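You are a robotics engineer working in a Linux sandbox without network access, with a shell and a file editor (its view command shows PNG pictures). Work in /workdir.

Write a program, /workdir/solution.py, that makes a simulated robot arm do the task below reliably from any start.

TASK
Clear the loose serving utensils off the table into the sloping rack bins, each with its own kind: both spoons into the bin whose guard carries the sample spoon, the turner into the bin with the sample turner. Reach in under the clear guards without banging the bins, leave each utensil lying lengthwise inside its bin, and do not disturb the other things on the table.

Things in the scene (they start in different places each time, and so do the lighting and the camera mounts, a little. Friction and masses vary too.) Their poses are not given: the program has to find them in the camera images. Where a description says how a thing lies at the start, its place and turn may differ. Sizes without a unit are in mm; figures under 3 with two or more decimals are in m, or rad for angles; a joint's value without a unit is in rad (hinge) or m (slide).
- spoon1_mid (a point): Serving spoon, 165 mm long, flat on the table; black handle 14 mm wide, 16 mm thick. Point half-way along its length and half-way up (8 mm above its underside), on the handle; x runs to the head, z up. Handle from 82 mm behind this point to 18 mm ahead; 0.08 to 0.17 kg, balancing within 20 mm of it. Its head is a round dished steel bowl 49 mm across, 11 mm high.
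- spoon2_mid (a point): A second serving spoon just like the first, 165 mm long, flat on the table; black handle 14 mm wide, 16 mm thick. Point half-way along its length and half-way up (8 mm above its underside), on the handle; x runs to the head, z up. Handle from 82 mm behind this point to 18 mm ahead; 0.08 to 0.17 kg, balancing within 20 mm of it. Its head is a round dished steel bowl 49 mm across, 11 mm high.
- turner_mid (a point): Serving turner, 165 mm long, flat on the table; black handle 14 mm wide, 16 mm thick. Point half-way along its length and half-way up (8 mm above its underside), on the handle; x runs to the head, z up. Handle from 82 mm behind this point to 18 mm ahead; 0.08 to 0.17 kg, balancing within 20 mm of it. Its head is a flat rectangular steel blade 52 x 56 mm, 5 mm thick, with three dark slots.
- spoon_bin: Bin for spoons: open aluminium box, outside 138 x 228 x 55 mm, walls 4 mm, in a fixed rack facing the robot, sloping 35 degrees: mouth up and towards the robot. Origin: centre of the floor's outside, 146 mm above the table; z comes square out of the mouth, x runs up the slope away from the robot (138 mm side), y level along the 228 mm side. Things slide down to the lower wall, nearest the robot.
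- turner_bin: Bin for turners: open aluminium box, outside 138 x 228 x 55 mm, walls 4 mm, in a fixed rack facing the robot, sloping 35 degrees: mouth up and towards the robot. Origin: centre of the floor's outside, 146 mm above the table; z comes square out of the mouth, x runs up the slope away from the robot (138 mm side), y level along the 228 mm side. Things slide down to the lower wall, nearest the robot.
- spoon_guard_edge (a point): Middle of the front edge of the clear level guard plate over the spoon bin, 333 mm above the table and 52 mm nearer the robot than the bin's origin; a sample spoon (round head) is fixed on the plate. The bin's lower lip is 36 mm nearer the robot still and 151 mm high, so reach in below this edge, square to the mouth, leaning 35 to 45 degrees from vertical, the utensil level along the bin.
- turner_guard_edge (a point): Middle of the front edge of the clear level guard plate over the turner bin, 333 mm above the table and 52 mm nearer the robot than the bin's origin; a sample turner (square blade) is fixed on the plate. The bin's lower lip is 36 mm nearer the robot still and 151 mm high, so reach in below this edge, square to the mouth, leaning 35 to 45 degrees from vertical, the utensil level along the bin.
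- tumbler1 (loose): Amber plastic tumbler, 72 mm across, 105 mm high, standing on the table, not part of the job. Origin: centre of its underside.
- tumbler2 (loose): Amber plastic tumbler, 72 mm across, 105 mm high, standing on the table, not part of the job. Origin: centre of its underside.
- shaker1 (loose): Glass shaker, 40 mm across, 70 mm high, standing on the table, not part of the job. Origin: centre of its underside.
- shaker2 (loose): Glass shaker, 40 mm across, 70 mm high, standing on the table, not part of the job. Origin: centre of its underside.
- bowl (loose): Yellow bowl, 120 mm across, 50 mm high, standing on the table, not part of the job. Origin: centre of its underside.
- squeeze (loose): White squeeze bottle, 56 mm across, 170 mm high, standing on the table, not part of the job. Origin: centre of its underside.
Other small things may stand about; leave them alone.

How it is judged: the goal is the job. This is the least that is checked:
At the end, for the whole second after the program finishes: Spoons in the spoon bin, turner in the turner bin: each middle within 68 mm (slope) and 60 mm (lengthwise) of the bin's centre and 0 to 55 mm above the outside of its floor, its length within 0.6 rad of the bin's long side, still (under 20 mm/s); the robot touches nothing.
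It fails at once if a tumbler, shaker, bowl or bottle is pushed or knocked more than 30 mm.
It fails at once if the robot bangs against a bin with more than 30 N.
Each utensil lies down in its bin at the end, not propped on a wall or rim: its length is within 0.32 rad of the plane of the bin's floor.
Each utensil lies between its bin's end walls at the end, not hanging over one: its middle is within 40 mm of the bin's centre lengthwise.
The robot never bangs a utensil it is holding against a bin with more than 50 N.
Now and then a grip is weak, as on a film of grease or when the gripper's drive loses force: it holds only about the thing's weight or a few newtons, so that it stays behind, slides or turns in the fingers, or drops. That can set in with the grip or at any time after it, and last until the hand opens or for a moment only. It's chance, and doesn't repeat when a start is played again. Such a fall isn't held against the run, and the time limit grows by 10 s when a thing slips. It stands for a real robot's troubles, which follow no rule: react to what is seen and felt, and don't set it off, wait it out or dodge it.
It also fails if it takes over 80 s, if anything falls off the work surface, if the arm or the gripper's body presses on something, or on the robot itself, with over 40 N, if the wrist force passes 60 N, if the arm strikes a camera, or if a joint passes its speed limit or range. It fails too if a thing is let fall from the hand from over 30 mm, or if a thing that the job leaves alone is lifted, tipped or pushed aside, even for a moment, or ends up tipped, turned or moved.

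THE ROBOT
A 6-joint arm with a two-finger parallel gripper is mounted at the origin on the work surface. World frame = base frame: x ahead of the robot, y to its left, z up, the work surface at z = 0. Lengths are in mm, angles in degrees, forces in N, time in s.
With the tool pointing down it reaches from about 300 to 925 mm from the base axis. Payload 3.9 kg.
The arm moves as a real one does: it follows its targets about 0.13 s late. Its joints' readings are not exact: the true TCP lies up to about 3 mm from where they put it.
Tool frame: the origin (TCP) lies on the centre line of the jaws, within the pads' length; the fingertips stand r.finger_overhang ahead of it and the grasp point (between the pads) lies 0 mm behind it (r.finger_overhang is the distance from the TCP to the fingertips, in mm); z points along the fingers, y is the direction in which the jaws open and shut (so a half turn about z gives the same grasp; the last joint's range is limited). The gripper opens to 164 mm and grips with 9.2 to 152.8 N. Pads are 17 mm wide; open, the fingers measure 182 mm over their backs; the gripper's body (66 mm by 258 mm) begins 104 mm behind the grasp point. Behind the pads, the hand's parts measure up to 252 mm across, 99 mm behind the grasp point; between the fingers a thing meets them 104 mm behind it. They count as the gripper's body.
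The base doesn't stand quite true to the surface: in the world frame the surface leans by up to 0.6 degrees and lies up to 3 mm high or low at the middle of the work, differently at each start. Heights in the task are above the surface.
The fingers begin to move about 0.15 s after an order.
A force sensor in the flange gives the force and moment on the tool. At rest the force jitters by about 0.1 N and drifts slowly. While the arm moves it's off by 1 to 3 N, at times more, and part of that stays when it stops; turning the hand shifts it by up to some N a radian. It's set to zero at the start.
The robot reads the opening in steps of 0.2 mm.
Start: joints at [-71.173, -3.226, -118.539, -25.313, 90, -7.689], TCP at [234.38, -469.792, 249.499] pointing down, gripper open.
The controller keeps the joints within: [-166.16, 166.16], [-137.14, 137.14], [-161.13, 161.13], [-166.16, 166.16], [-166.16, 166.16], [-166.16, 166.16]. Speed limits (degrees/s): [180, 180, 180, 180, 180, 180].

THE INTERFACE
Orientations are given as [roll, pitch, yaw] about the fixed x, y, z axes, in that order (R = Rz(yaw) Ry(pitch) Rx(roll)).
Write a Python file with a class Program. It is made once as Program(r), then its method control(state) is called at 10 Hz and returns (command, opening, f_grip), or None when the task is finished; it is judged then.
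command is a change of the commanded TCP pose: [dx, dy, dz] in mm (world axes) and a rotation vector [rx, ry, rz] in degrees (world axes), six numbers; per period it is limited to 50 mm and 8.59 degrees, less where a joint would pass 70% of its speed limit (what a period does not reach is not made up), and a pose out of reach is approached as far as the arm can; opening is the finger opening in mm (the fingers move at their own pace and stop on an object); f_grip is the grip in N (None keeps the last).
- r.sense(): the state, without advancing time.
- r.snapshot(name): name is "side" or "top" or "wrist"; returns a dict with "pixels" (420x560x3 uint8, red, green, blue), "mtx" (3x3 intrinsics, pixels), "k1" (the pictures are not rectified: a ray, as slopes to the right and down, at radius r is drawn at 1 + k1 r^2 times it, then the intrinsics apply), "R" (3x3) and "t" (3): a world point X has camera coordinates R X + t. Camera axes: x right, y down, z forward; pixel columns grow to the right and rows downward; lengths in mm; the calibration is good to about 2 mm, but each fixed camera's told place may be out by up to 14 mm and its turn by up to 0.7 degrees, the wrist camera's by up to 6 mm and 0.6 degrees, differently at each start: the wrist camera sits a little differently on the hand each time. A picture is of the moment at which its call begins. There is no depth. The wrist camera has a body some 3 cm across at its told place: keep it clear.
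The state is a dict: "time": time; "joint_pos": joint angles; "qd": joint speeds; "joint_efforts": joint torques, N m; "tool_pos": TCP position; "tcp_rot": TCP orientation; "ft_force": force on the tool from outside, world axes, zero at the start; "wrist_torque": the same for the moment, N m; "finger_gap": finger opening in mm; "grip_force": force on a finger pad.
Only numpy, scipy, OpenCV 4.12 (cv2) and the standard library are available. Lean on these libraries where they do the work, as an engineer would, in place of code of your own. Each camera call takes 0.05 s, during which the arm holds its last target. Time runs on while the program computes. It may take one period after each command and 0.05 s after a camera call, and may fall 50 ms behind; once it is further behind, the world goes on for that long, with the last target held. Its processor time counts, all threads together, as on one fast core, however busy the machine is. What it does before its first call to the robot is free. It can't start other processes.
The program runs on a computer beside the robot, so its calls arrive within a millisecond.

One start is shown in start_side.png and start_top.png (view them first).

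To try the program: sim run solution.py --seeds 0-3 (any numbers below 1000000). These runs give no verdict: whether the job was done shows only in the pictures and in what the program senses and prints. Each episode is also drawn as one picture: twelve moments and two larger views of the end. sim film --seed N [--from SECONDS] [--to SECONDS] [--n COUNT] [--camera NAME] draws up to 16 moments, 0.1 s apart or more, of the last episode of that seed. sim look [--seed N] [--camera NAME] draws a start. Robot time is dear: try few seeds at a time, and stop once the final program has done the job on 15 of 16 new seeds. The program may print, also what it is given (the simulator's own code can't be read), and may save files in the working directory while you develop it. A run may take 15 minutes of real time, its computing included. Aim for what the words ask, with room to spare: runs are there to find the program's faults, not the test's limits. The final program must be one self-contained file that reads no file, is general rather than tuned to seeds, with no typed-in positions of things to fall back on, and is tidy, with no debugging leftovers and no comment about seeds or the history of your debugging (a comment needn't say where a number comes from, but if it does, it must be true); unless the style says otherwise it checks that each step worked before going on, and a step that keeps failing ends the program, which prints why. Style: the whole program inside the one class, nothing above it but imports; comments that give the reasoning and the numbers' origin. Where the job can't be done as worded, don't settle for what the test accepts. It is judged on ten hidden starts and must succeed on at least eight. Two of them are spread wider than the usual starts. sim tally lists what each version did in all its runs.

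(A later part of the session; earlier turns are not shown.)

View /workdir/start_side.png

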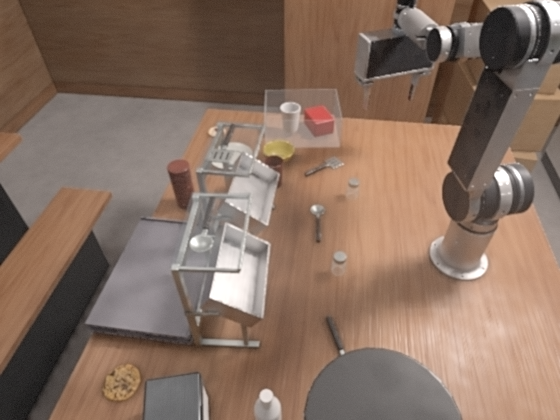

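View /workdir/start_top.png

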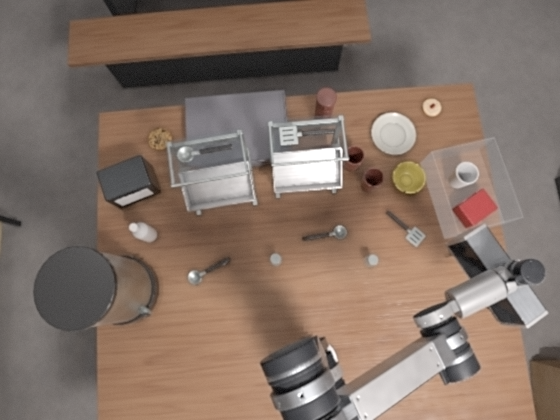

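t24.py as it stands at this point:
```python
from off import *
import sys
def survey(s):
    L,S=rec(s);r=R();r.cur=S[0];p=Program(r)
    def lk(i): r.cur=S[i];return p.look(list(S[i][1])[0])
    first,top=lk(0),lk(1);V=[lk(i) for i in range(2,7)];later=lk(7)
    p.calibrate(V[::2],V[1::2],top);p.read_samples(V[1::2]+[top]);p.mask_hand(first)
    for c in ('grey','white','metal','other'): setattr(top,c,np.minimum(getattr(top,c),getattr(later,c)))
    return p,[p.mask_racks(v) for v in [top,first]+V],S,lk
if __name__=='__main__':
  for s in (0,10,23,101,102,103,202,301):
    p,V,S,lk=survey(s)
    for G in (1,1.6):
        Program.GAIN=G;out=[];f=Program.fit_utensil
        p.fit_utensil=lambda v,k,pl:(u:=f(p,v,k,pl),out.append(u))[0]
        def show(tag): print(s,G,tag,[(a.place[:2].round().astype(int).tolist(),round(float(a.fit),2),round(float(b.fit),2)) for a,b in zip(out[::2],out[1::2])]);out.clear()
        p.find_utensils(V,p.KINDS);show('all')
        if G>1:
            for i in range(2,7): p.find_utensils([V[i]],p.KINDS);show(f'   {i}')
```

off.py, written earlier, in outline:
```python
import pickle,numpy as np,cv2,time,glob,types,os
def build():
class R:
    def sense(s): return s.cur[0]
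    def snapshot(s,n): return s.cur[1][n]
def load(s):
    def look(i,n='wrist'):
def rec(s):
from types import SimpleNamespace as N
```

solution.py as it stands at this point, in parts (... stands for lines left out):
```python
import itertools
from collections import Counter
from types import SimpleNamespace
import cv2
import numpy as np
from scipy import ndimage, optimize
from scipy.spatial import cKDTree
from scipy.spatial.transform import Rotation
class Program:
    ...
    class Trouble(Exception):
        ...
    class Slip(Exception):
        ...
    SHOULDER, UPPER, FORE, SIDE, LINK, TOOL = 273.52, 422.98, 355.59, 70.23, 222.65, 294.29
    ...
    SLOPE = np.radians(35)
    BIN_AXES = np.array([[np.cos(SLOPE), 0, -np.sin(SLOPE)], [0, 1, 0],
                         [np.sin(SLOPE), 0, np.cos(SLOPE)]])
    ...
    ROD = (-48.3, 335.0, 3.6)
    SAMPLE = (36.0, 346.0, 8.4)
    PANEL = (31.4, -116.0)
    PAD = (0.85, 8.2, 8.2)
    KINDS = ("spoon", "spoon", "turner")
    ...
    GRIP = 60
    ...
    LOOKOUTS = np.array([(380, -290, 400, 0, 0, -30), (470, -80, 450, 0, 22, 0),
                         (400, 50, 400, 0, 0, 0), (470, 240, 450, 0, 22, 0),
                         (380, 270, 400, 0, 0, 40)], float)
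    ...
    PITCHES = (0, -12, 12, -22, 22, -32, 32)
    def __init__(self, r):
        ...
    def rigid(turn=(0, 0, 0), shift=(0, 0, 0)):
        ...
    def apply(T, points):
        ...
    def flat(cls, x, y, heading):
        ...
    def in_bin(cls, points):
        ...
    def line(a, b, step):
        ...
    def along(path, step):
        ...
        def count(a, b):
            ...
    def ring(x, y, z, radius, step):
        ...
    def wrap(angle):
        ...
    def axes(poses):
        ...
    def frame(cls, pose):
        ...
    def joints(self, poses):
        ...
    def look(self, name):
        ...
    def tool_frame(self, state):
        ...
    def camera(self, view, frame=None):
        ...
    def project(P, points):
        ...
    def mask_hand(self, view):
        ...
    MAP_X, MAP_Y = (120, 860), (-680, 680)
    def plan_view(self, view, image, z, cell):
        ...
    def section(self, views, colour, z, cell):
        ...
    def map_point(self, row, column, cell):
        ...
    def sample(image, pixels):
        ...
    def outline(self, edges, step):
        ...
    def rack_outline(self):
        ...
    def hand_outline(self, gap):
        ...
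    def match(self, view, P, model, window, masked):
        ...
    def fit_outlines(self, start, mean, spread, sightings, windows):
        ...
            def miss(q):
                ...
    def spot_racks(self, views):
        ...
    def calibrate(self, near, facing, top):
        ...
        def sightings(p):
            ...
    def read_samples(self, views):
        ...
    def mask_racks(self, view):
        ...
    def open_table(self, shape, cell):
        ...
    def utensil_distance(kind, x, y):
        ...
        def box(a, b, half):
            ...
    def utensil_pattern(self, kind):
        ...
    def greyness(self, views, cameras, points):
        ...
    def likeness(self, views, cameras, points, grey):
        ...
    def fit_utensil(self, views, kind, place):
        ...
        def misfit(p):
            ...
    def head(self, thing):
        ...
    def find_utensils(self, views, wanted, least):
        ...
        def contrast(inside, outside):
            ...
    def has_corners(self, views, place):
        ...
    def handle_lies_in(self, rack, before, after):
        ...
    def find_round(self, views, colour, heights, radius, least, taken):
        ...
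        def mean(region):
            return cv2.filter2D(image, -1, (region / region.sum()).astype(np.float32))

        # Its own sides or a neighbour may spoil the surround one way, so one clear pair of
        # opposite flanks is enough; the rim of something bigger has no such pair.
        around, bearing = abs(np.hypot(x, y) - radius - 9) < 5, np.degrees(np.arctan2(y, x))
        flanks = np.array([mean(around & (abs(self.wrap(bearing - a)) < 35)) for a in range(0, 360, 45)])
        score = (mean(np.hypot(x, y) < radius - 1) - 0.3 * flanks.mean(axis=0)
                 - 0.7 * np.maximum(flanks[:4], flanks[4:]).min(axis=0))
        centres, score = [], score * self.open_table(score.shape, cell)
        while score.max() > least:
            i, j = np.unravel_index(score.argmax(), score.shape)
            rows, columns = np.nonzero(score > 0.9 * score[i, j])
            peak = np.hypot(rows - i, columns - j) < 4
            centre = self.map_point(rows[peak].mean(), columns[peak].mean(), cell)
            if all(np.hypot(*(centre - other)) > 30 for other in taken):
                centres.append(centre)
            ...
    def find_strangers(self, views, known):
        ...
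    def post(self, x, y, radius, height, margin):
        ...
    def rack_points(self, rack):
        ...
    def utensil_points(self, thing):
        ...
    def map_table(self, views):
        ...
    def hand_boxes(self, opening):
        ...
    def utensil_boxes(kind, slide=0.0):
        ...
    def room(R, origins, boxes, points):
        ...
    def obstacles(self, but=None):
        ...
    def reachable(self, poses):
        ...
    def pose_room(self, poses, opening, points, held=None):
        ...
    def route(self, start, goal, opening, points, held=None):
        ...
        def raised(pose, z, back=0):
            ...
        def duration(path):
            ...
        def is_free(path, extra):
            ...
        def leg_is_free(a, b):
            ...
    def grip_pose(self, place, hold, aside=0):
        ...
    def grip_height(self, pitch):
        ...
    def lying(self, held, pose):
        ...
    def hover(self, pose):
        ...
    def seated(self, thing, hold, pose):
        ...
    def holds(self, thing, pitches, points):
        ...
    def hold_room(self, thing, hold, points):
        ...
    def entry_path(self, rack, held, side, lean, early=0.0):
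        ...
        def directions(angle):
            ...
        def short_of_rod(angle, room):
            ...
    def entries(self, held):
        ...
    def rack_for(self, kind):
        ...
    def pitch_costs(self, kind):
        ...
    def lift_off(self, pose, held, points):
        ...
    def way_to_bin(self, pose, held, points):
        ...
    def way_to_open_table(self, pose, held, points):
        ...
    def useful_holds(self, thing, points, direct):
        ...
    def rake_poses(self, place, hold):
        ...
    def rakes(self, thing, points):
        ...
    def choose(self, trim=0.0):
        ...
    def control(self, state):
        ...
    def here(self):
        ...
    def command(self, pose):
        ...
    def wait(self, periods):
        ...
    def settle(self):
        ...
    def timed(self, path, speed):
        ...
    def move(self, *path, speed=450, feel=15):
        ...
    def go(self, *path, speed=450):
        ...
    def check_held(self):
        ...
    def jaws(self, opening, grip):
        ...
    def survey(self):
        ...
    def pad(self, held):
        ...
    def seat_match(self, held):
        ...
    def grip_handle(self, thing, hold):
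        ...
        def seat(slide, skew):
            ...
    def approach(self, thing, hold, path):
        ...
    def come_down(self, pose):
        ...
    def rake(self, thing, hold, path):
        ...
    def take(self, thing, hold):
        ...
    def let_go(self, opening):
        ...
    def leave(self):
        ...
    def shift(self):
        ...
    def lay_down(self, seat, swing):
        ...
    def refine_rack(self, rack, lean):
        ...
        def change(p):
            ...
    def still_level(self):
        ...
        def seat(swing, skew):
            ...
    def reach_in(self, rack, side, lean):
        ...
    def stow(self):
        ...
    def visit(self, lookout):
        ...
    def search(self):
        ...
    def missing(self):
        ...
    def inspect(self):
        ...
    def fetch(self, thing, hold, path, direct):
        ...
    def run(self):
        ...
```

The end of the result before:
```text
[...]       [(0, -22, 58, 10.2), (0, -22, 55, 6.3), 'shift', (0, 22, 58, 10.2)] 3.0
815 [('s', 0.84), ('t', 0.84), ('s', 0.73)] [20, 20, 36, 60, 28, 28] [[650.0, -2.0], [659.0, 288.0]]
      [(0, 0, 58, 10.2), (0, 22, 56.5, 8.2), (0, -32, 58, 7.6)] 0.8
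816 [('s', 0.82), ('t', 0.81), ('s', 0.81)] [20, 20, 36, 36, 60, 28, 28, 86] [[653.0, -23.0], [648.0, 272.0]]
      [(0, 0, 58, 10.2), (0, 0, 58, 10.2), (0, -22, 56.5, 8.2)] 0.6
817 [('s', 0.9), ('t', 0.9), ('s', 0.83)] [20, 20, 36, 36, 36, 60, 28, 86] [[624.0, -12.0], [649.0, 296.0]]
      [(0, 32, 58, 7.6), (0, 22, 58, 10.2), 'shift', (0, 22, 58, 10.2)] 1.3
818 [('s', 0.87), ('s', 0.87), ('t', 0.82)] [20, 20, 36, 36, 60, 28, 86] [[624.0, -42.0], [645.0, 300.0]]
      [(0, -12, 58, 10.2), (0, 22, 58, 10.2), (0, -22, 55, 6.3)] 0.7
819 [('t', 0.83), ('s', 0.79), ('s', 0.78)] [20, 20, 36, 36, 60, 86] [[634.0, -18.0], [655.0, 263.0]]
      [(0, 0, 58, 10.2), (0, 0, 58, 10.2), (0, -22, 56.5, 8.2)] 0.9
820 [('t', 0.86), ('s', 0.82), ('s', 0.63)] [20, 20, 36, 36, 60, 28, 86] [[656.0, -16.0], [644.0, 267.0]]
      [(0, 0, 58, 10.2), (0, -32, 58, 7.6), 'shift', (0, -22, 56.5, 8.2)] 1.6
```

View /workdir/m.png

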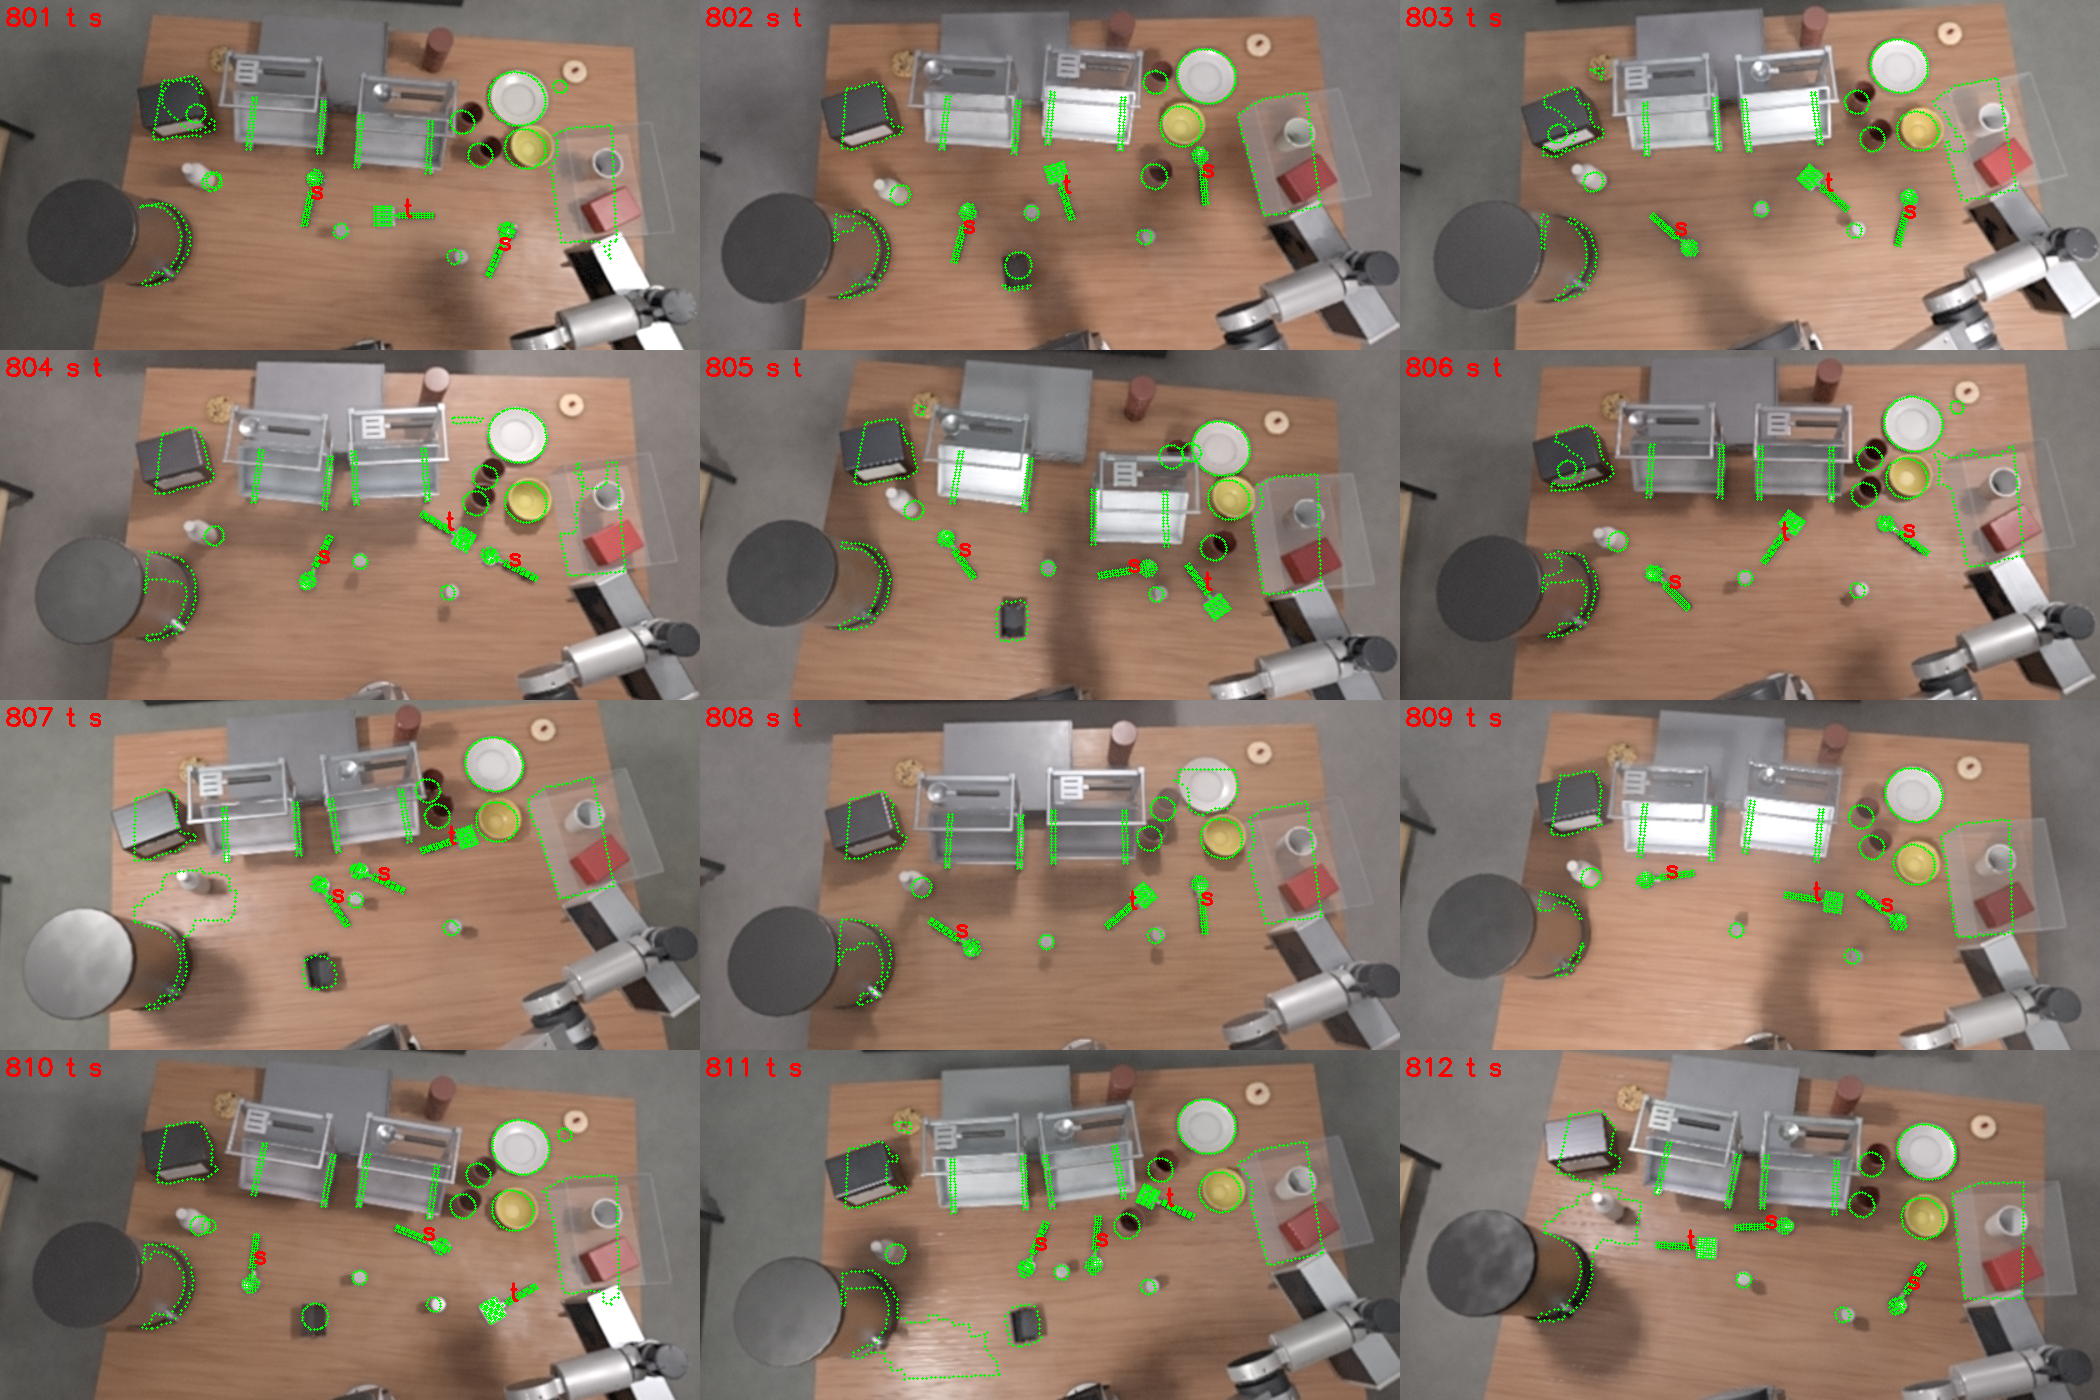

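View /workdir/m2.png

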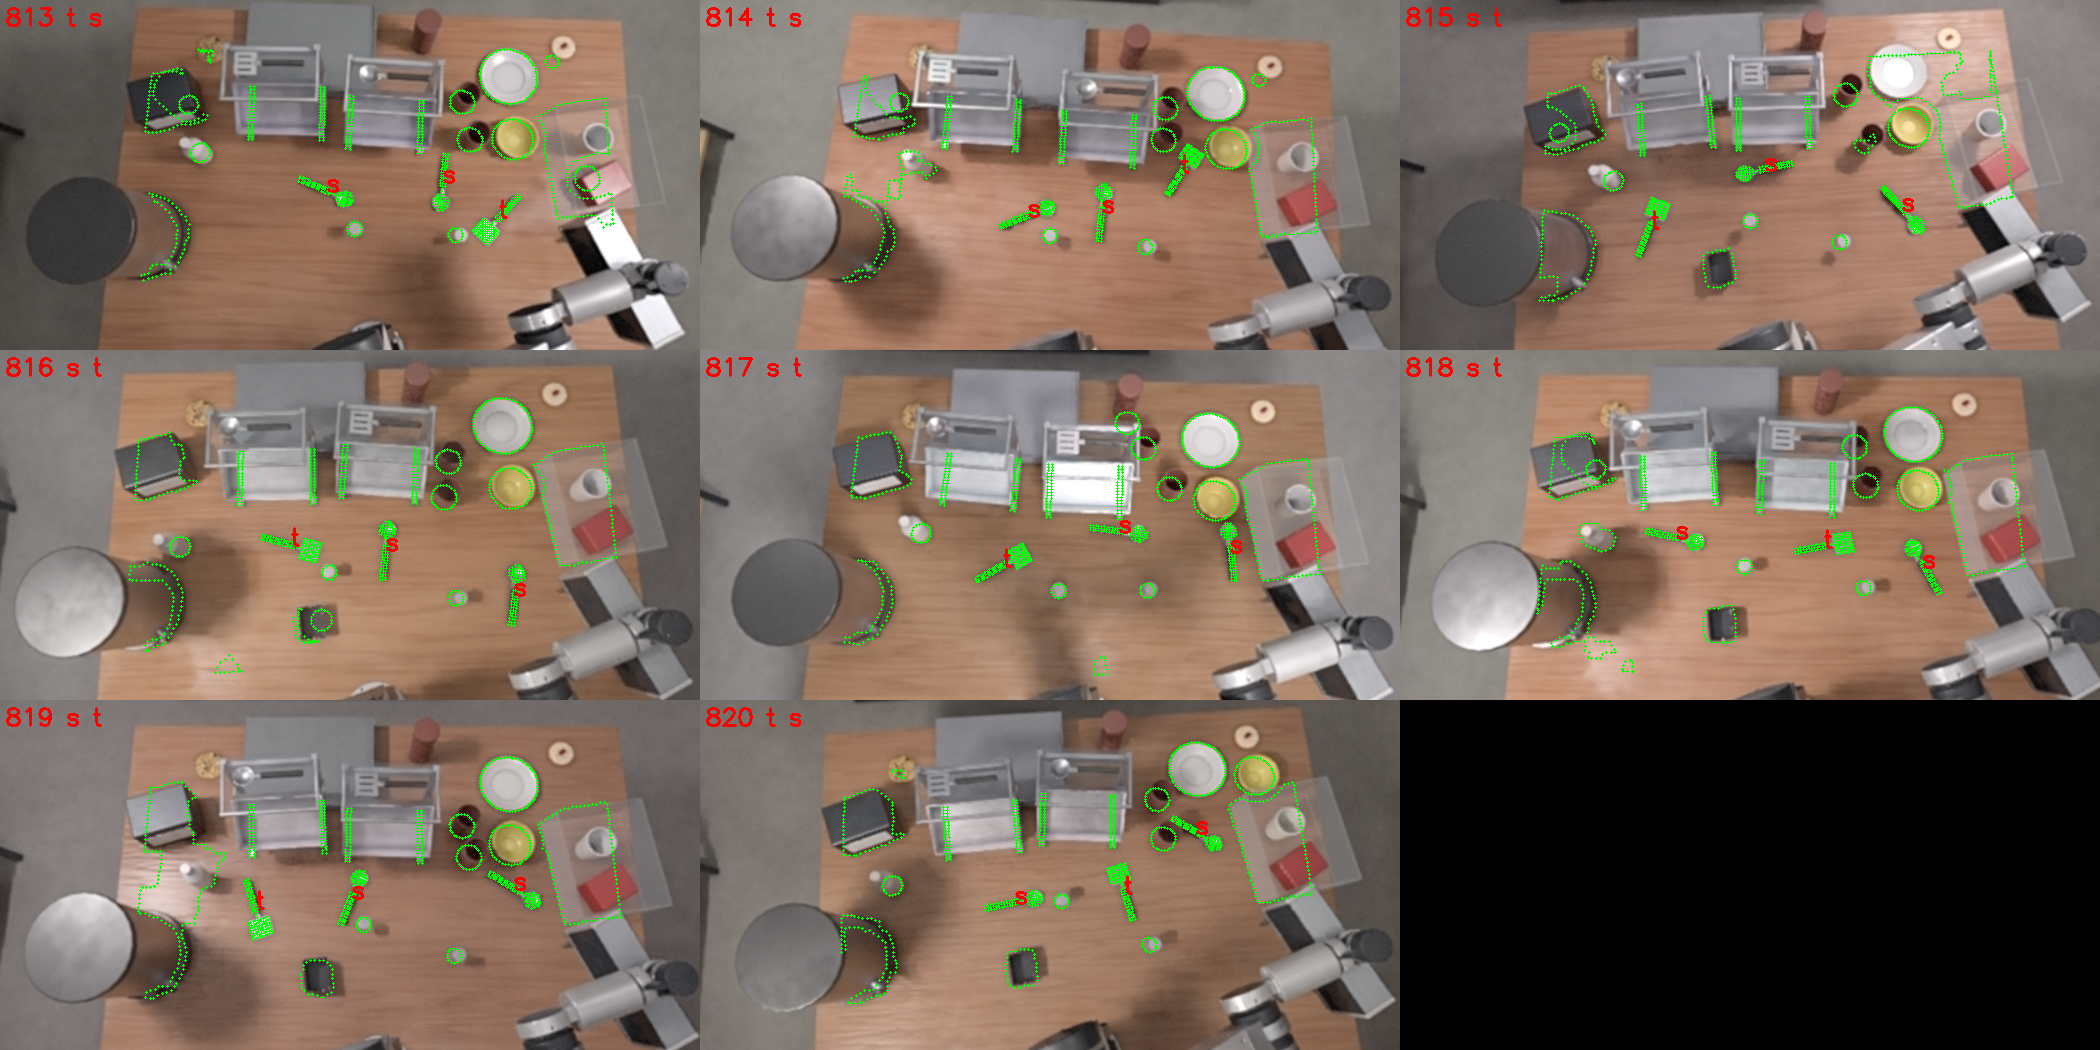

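```bash
cd /workdir && cat > t33.py <<'E'
from t24 import *
rows=[]
for s in (807,812,819,814,815,811):
    p,V,S,lk=survey(s);p.mount['side']=np.zeros(6);v=lk(len(S)-1);assert v.name=='side'
    rgb=cv2.remap(S[-1][1]['side']['pixels'],p.lens['side'],None,2)[...,::-1]
    g=lambda a:cv2.cvtColor((np.clip(a,0,1)*255).astype(np.uint8),8)
    pv=lambda v,a:cv2.resize(p.plan_view(v,a,12,3)[::-1,::-1],(560,305))
    rows.append(np.hstack([rgb[115:],g(pv(v,v.other)),g(pv(V[0],V[0].other)),g(cv2.resize(p.section(V,'red',100,3)[::-1,::-1],(560,305)))]))
cv2.imwrite('m.png',np.vstack(rows))
for s in (807,805):
    p,V,S,lk=survey(s);p.map_table(V)
    for r in p.racks: print(s,r.kind,{k:round(float(c),1) for k,c in p.pitch_costs(r.kind).items()})
    print([(u.kind,u.place.round(),len(list(p.holds(u,{q:0 for q in p.PITCHES},p.obstacles(but=u))))) for u in p.loose if setattr(p,'pose',p.LOOKOUTS[-1]) is None])
E
python3 t33.py
```

View /workdir/m.png

```text
807 spoon {0: 3.8, -12: 0.5, 12: 0.5, -22: 0.6, 22: 0.6, -32: 2.5, 32: 2.5}
807 turner {}
[('turner', array([ 574., -226.,  283.]), 8), ('spoon', array([486., -12.,  60.]), 55), ('spoon', array([433., 124.,  29.]), 73)]
805 turner {-32: 2.5}
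805 spoon {0: 0.0, -12: 0.3, 12: 0.3, -22: 0.6, 22: 0.6}
[('spoon', array([ 411., -137.,  284.]), 1), ('turner', array([ 380., -354.,  219.]), 146), ('spoon', array([414., 346.,  42.]), 233)]
```

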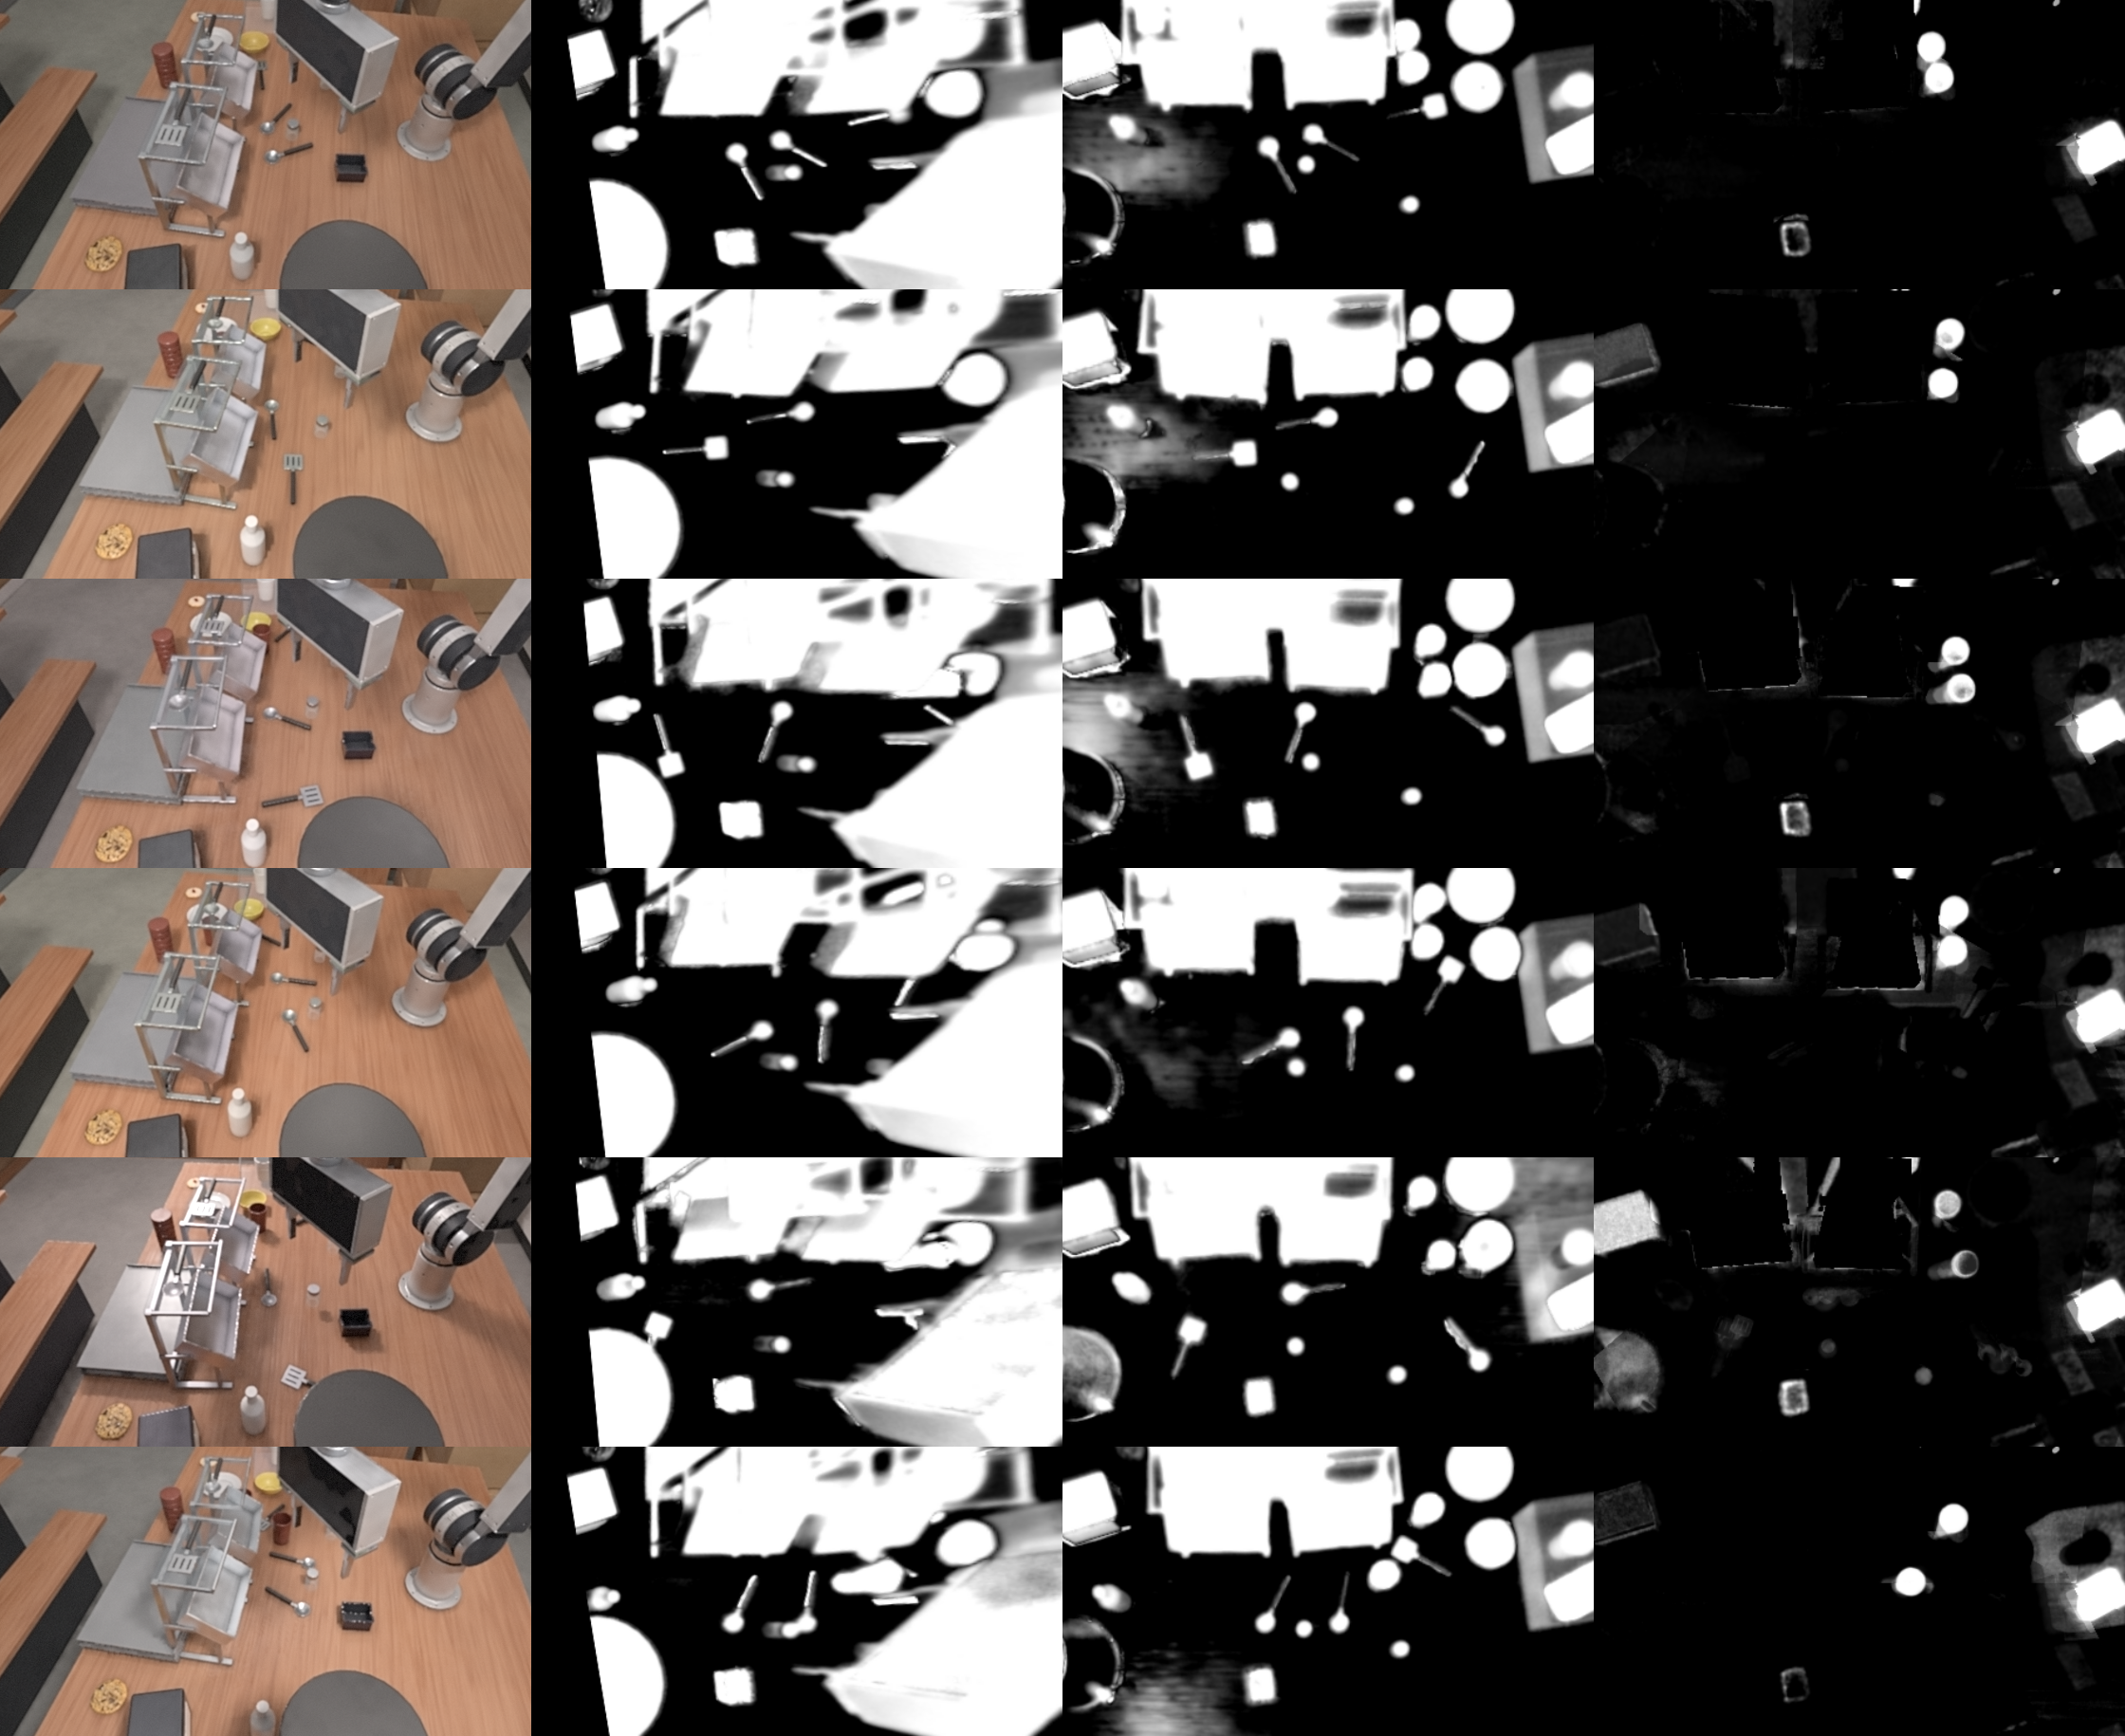

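```bash
cd /workdir && cat > t34.py <<'E'
import off,types
src=open('solution.py').read().replace("                centres.append(centre)","                centres.append(np.r_[centre,100*score[i,j]])").replace("centre - other)","centre - other[:2])")
m=types.ModuleType('s');exec(src,m.__dict__);off.Program=m.Program
from t24 import *
from multiprocessing import Pool
def one(s):
    p,V,S,lk=survey(s);p.loose=p.find_utensils(V[2:],p.KINDS,.6);heads=[p.head(u) for u in p.loose];f=lambda c:np.array(c).round().astype(int).tolist()
    sh=p.find_round(V,"grey",[68],19,.45,heads)
    return f"{s} R {f(p.find_round(V,'red',[100],35,.2,[]))}\n    W {f(p.find_round(V,'white',[70,110,150],22,.25,heads+sh[:2]))}\n    S {f(sh)} Y {f(p.find_round(V,'yellow',[48],60,.3,[]))}"
with Pool(4) as P: print('\n'.join(P.map(one,list(range(801,821))+[705,301,611])))
E
OMP_NUM_THREADS=1 OPENBLAS_NUM_THREADS=1 python3 t34.py
```

```text
801 R [[718, -234, 85], [620, -289, 76], [592, -237, 33], [496, -610, 31], [418, -597, 24], [470, -550, 21]]
    W [[483, 484, 55], [684, 561, 52], [675, 601, 45], [664, 638, 42], [721, -388, 37], [583, -623, 37], [342, 674, 36], [788, -316, 36], [483, 521, 35], [269, 674, 28], [531, -584, 27], [620, -604, 27], [420, -676, 25]]
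    S [[369, 102, 86], [321, -222, 79], [854, -528, 66], [485, 482, 65], [218, 564, 62], [507, 534, 57], [668, -161, 47]] Y [[650, -421, 91]]
802 R [[502, -221, 91], [786, -241, 84], [261, 164, 49], [729, -227, 44], [430, -596, 31], [527, -631, 27], [484, -676, 26], [203, 163, 21]]
    W [[462, 499, 66], [664, 636, 45], [680, 562, 42], [718, -388, 40], [557, -594, 39], [680, 601, 37], [785, -312, 34], [333, 674, 34], [387, 675, 29], [615, -591, 28], [713, 551, 26]]
    S [[404, 127, 91], [332, -185, 82], [855, -526, 58], [218, 566, 57], [480, 537, 50], [459, 483, 47], [225, 151, 45]] Y [[649, -307, 90]]
803 R [[697, -254, 89], [581, -287, 86], [426, -595, 33], [520, -633, 31], [484, -679, 31], [570, -229, 30], [648, -226, 21], [471, -557, 20]]
    W [[660, 635, 54], [508, 530, 49], [569, -603, 47], [396, 672, 47], [689, 557, 46], [352, 675, 39], [717, -387, 38], [679, 596, 38], [784, -312, 35], [545, -572, 32], [256, 674, 28], [697, -678, 26], [422, -676, 25]]
    S [[397, 52, 95], [320, -206, 83], [218, 566, 59], [503, 498, 57], [526, 578, 55], [526, 546, 54], [855, -528, 53], [390, 675, 50], [690, -149, 48], [656, -150, 45]] Y [[596, -421, 95]]
804 R [[670, -294, 89], [592, -264, 70], [428, -598, 29], [488, -675, 29], [530, -633, 27]]
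    W [[477, 491, 60], [663, 639, 47], [691, 553, 39], [721, -386, 38], [682, 592, 36], [565, -610, 35], [788, -313, 34], [477, 526, 34], [404, -541, 33], [620, -592, 32], [422, -673, 31], [413, -636, 28], [399, 675, 28], [328, 675, 28]]
    S [[412, 67, 91], [332, -182, 86], [854, -525, 60], [479, 489, 59], [218, 564, 58], [497, 543, 55], [412, -648, 53], [398, -612, 48], [684, -141, 46]] Y [[598, -410, 91]]
805 R [[500, -377, 78], [764, -246, 58], [261, 167, 42], [427, -597, 34], [528, -634, 27], [489, -677, 25], [457, -415, 25], [494, -320, 24], [469, -553, 22]]
    W [[531, 489, 65], [783, -306, 56], [537, 523, 43], [556, -599, 43], [721, -388, 40], [345, 674, 39], [727, -336, 37], [676, 560, 34], [658, 635, 32], [714, 556, 29], [664, -490, 28], [422, -676, 27], [303, 675, 27]]
    S [[354, -221, 87], [399, 87, 87], [218, 563, 60], [854, -526, 57], [523, 483, 55], [552, 563, 54], [280, 151, 47], [282, 521, 45]] Y [[647, -419, 86]]
806 R [[694, -259, 88], [586, -240, 82], [433, -596, 35], [488, -676, 31], [525, -632, 30], [235, 557, 27], [561, -185, 22], [467, -545, 20]]
    W [[447, 470, 59], [660, 635, 50], [448, 434, 43], [677, 591, 42], [685, 553, 41], [720, -384, 38], [322, 675, 36], [586, -607, 35], [787, -311, 35], [424, -676, 28], [654, 674, 27], [530, -564, 26], [417, -642, 25]]
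    S [[344, 103, 87], [312, -212, 84], [854, -524, 71], [450, 454, 60], [450, 514, 57], [217, 566, 52], [675, -168, 47], [640, -167, 46], [377, 551, 45]] Y [[635, -364, 88]]
807 R [[738, -186, 92], [657, -204, 79], [430, -596, 32], [524, -632, 29], [487, -679, 26], [275, 164, 23], [851, -146, 22]]
    W [[710, 553, 45], [423, -675, 42], [720, -387, 40], [787, -312, 35], [369, 674, 35], [564, -242, 34], [328, 675, 33], [413, -640, 32], [617, -586, 32], [565, -613, 30], [513, 493, 29], [288, 675, 28], [598, -548, 28]]
    S [[429, 54, 92], [331, -204, 87], [854, -525, 59], [221, 146, 52], [219, 566, 48], [385, 675, 46]] Y [[626, -376, 95]]
808 R [[734, -252, 76], [645, -207, 74], [433, -599, 31], [492, -676, 21], [512, -585, 20]]
    W [[512, 452, 70], [690, 555, 47], [662, 634, 46], [724, -389, 40], [421, -653, 39], [625, -586, 33], [789, -313, 33], [321, 674, 32], [680, 596, 32], [580, -606, 31], [279, 674, 31], [406, -538, 30], [469, -147, 29], [411, -615, 27], [398, -575, 27], [399, 672, 26], [606, -548, 25]]
    S [[350, 97, 93], [362, -207, 88], [216, 559, 54], [400, -604, 53], [532, 482, 53], [412, -644, 52]] Y [[640, -418, 91]]
809 R [[720, -236, 87], [630, -271, 71], [852, -146, 33], [428, -597, 32], [596, -223, 30], [526, -636, 29], [470, -558, 23], [484, -678, 22]]
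    W [[476, 540, 73], [720, -388, 39], [346, 675, 37], [676, 550, 34], [785, -313, 33], [621, 532, 28], [611, 609, 28], [589, -611, 28], [454, -132, 28], [658, 630, 27], [400, 673, 27]]
    S [[357, 106, 81], [309, -223, 75], [218, 563, 58], [496, 574, 56]] Y [[587, -397, 94]]
810 R [[703, -270, 86], [605, -228, 80], [252, 169, 50], [430, -598, 33], [524, -635, 28], [484, -678, 26], [470, -554, 21]]
    W [[479, 530, 71], [681, 563, 46], [589, -605, 44], [668, 612, 39], [719, -387, 39], [346, 675, 38], [476, 493, 36], [771, -304, 36], [392, 676, 31], [655, 671, 31], [422, -675, 27], [243, 185, 26]]
    S [[370, 56, 91], [314, -159, 89], [854, -526, 75], [480, 504, 68], [221, 568, 60], [500, 559, 58], [676, -164, 46]] Y [[605, -374, 90]]
811 R [[511, -133, 93], [673, -243, 89], [603, -680, 27], [418, -591, 26], [581, -486, 25], [532, -635, 24]]
    W [[460, 528, 56], [686, 558, 45], [719, -387, 40], [570, -176, 35], [663, 634, 34], [783, -313, 34], [560, -595, 33], [258, 674, 33], [675, 596, 33], [424, -677, 33], [369, 597, 31], [654, -467, 30], [354, 674, 27], [302, 676, 26], [416, -642, 26]]
    S [[387, 60, 96], [336, -179, 81], [480, 559, 59], [217, 565, 55], [704, -141, 47], [670, -144, 46], [222, 146, 45]] Y [[599, -409, 95]]
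812 R [[618, -216, 91], [743, -234, 87], [430, -596, 31], [526, -634, 24]]
    W [[424, -676, 47], [338, 674, 43], [721, -388, 39], [417, -641, 39], [512, 494, 39], [617, -579, 37], [678, 561, 36], [788, -313, 34], [716, 559, 33], [564, -610, 33], [597, -544, 27], [296, 674, 26]]
    S [[360, 94, 90], [301, -189, 82], [854, -524, 59], [217, 566, 51], [687, -158, 49], [413, -647, 49], [338, 675, 48], [652, -158, 48]] Y [[600, -393, 90]]
813 R [[717, -252, 86], [603, -274, 63], [499, -613, 46], [591, -218, 28], [434, -576, 27]]
    W [[541, 510, 52], [684, 558, 52], [662, 635, 47], [675, 598, 42], [719, -387, 39], [584, -611, 38], [786, -312, 35], [456, -610, 30], [548, 474, 28], [396, -551, 25]]
    S [[334, 56, 92], [325, -231, 82], [854, -526, 74], [528, 479, 63], [550, 552, 62], [220, 567, 58], [676, -152, 48]] Y [[609, -400, 89]]
814 R [[746, -244, 91], [646, -239, 62], [439, -583, 27], [600, -679, 23], [528, -636, 23]]
    W [[713, 556, 52], [519, 465, 46], [719, -390, 38], [787, -314, 34], [421, -676, 30], [576, -276, 29], [583, -609, 29], [672, 556, 28], [604, -571, 27], [321, 674, 27], [654, 641, 26]]
    S [[345, 78, 90], [330, -192, 86], [854, -526, 68], [219, 564, 55], [539, 494, 51], [610, -171, 47], [644, -171, 46], [673, -171, 45]] Y [[631, -424, 89]]
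815 R [[736, -226, 72], [259, 167, 42], [583, -268, 39], [524, -635, 30], [434, -599, 29], [851, -143, 27], [486, -680, 26], [670, 541, 26], [495, -575, 21], [734, 548, 21], [200, 163, 20]]
    W [[508, 473, 81], [662, 638, 54], [424, -676, 37], [708, 548, 36], [403, -541, 36], [415, -640, 34], [680, 598, 33], [280, 675, 33], [399, 668, 33], [788, -312, 30], [588, -615, 29], [324, 674, 29], [394, -580, 28], [363, 674, 27], [230, 184, 25], [504, 436, 25]]
    S [[370, 79, 93], [298, -171, 88], [854, -526, 65], [530, 508, 59], [507, 456, 56], [222, 568, 53], [398, -598, 50], [218, 186, 49], [506, 54, 46], [411, -639, 45]] Y [[624, -404, 93]]
816 R [[693, -225, 88], [587, -207, 87], [423, -594, 30], [485, -675, 28], [527, -631, 28], [258, 164, 23]]
    W [[251, 145, 60], [460, 540, 49], [689, 559, 42], [669, 603, 42], [718, -385, 40], [658, 638, 34], [783, -310, 34], [618, -585, 33], [565, -606, 33], [652, 674, 31], [373, 589, 31], [352, 672, 25]]
    S [[380, 123, 90], [303, -226, 79], [477, 576, 57], [225, 148, 51], [212, 562, 49], [855, -526, 49], [272, 151, 49]] Y [[611, -399, 95]]
817 R [[772, -189, 91], [647, -263, 76], [854, -140, 54], [486, -676, 36], [524, -630, 35], [717, -188, 34], [433, -596, 34], [607, -222, 31], [236, 559, 22]]
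    W [[498, 460, 69], [324, 675, 44], [554, -592, 41], [718, -386, 40], [710, 555, 40], [264, 674, 35], [785, -312, 34], [424, -676, 33], [494, 424, 32], [384, 675, 30], [416, -640, 27], [588, -608, 26], [706, -680, 26], [656, -468, 25]]
    S [[341, 57, 87], [348, -192, 87], [518, 494, 59], [855, -526, 54], [218, 564, 52]] Y [[614, -394, 92]]
818 R [[642, -244, 86], [761, -217, 58], [262, 164, 39], [427, -594, 31], [486, -675, 26], [526, -629, 23]]
    W [[687, 547, 51], [269, 675, 44], [474, 502, 43], [718, -386, 40], [335, 675, 40], [680, 588, 36], [785, -312, 34], [669, 624, 31], [651, -464, 30], [556, -593, 30], [424, -675, 29], [670, 656, 28], [463, -143, 28], [415, -638, 26], [376, 672, 26], [464, -204, 25]]
    S [[402, 106, 93], [346, -226, 89], [212, 560, 60], [855, -524, 57], [494, 538, 50], [642, -168, 49], [223, 147, 49], [273, 150, 48], [264, 675, 46]] Y [[629, -396, 90]]
819 R [[672, -247, 92], [577, -262, 79], [264, 164, 33], [426, -594, 31], [566, -206, 29], [850, -146, 23], [527, -633, 22], [207, 160, 20], [485, -678, 20]]
    W [[423, -677, 44], [242, 140, 40], [719, -387, 40], [678, 560, 39], [337, 675, 36], [785, -313, 36], [610, -571, 34], [716, 558, 34], [414, -642, 34], [563, -609, 32], [456, 582, 31], [651, -464, 28], [294, 674, 27], [471, 528, 25], [653, 645, 25], [532, 498, 25]]
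    S [[383, 42, 92], [297, -208, 80], [220, 146, 58], [218, 564, 48], [854, -524, 48], [672, -146, 46]] Y [[615, -383, 85]]
820 R [[713, -261, 87], [591, -266, 84], [429, -596, 34], [523, -634, 32], [577, -209, 32], [484, -678, 27], [654, -246, 22], [469, -554, 21]]
    W [[502, 532, 49], [687, 561, 43], [364, 675, 41], [719, -387, 39], [665, 625, 37], [786, -313, 35], [422, -676, 32], [651, -467, 31], [561, -596, 28], [282, 676, 28], [322, 676, 26], [396, -541, 25], [414, -641, 25], [727, -327, 25]]
    S [[425, 46, 94], [286, -194, 85], [213, 563, 54], [514, 547, 52], [223, 147, 47], [386, 675, 46], [513, 592, 45]] Y [[769, -564, 89]]
705 R [[641, -238, 87], [750, -245, 72], [729, 553, 29], [602, -679, 27], [439, -583, 26], [515, -572, 23], [588, -489, 20]]
    W [[686, 560, 60], [671, 607, 52], [394, 675, 46], [511, 523, 45], [422, -671, 41], [344, 675, 40], [721, -388, 39], [788, -312, 34], [584, -606, 34], [411, -633, 31], [617, -588, 29], [301, 674, 27], [533, -559, 27], [397, -575, 26]]
    S [[347, 64, 92], [330, -200, 82], [409, -642, 54], [854, -527, 54], [218, 562, 53], [528, 572, 53], [399, -605, 53], [393, 675, 53], [528, 535, 52], [420, -676, 47], [390, 562, 47]] Y [[631, -406, 93]]
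301 R [[740, -238, 74], [256, 167, 60], [651, -244, 56], [430, -599, 33], [527, -635, 25], [198, 163, 23], [233, 556, 22]]
    W [[475, 504, 63], [398, 675, 42], [710, 551, 40], [720, -386, 40], [340, 673, 36], [663, 642, 34], [476, 468, 33], [786, -312, 33], [589, -614, 31], [292, 675, 28]]
    S [[318, -197, 86], [386, 48, 77], [218, 565, 59], [477, 482, 59], [854, -526, 59], [496, 535, 56], [394, 675, 50], [675, -171, 49], [218, 184, 48]] Y [[629, -380, 94]]
611 R [[697, -253, 86], [599, -228, 80], [255, 164, 35], [426, -597, 33], [524, -635, 30], [588, -173, 25], [852, -153, 23], [484, -678, 22], [234, 553, 21], [467, -556, 21]]
    W [[708, 553, 49], [346, 674, 42], [717, -387, 39], [423, -676, 39], [491, 518, 37], [247, 142, 35], [784, -312, 34], [562, -613, 31], [297, 674, 29], [413, -643, 28], [572, -482, 26], [617, -572, 25]]
    S [[378, 67, 94], [361, -229, 87], [855, -527, 58], [223, 146, 55], [219, 567, 52], [508, 545, 50], [345, 675, 47]] Y [[625, -426, 94]]
```

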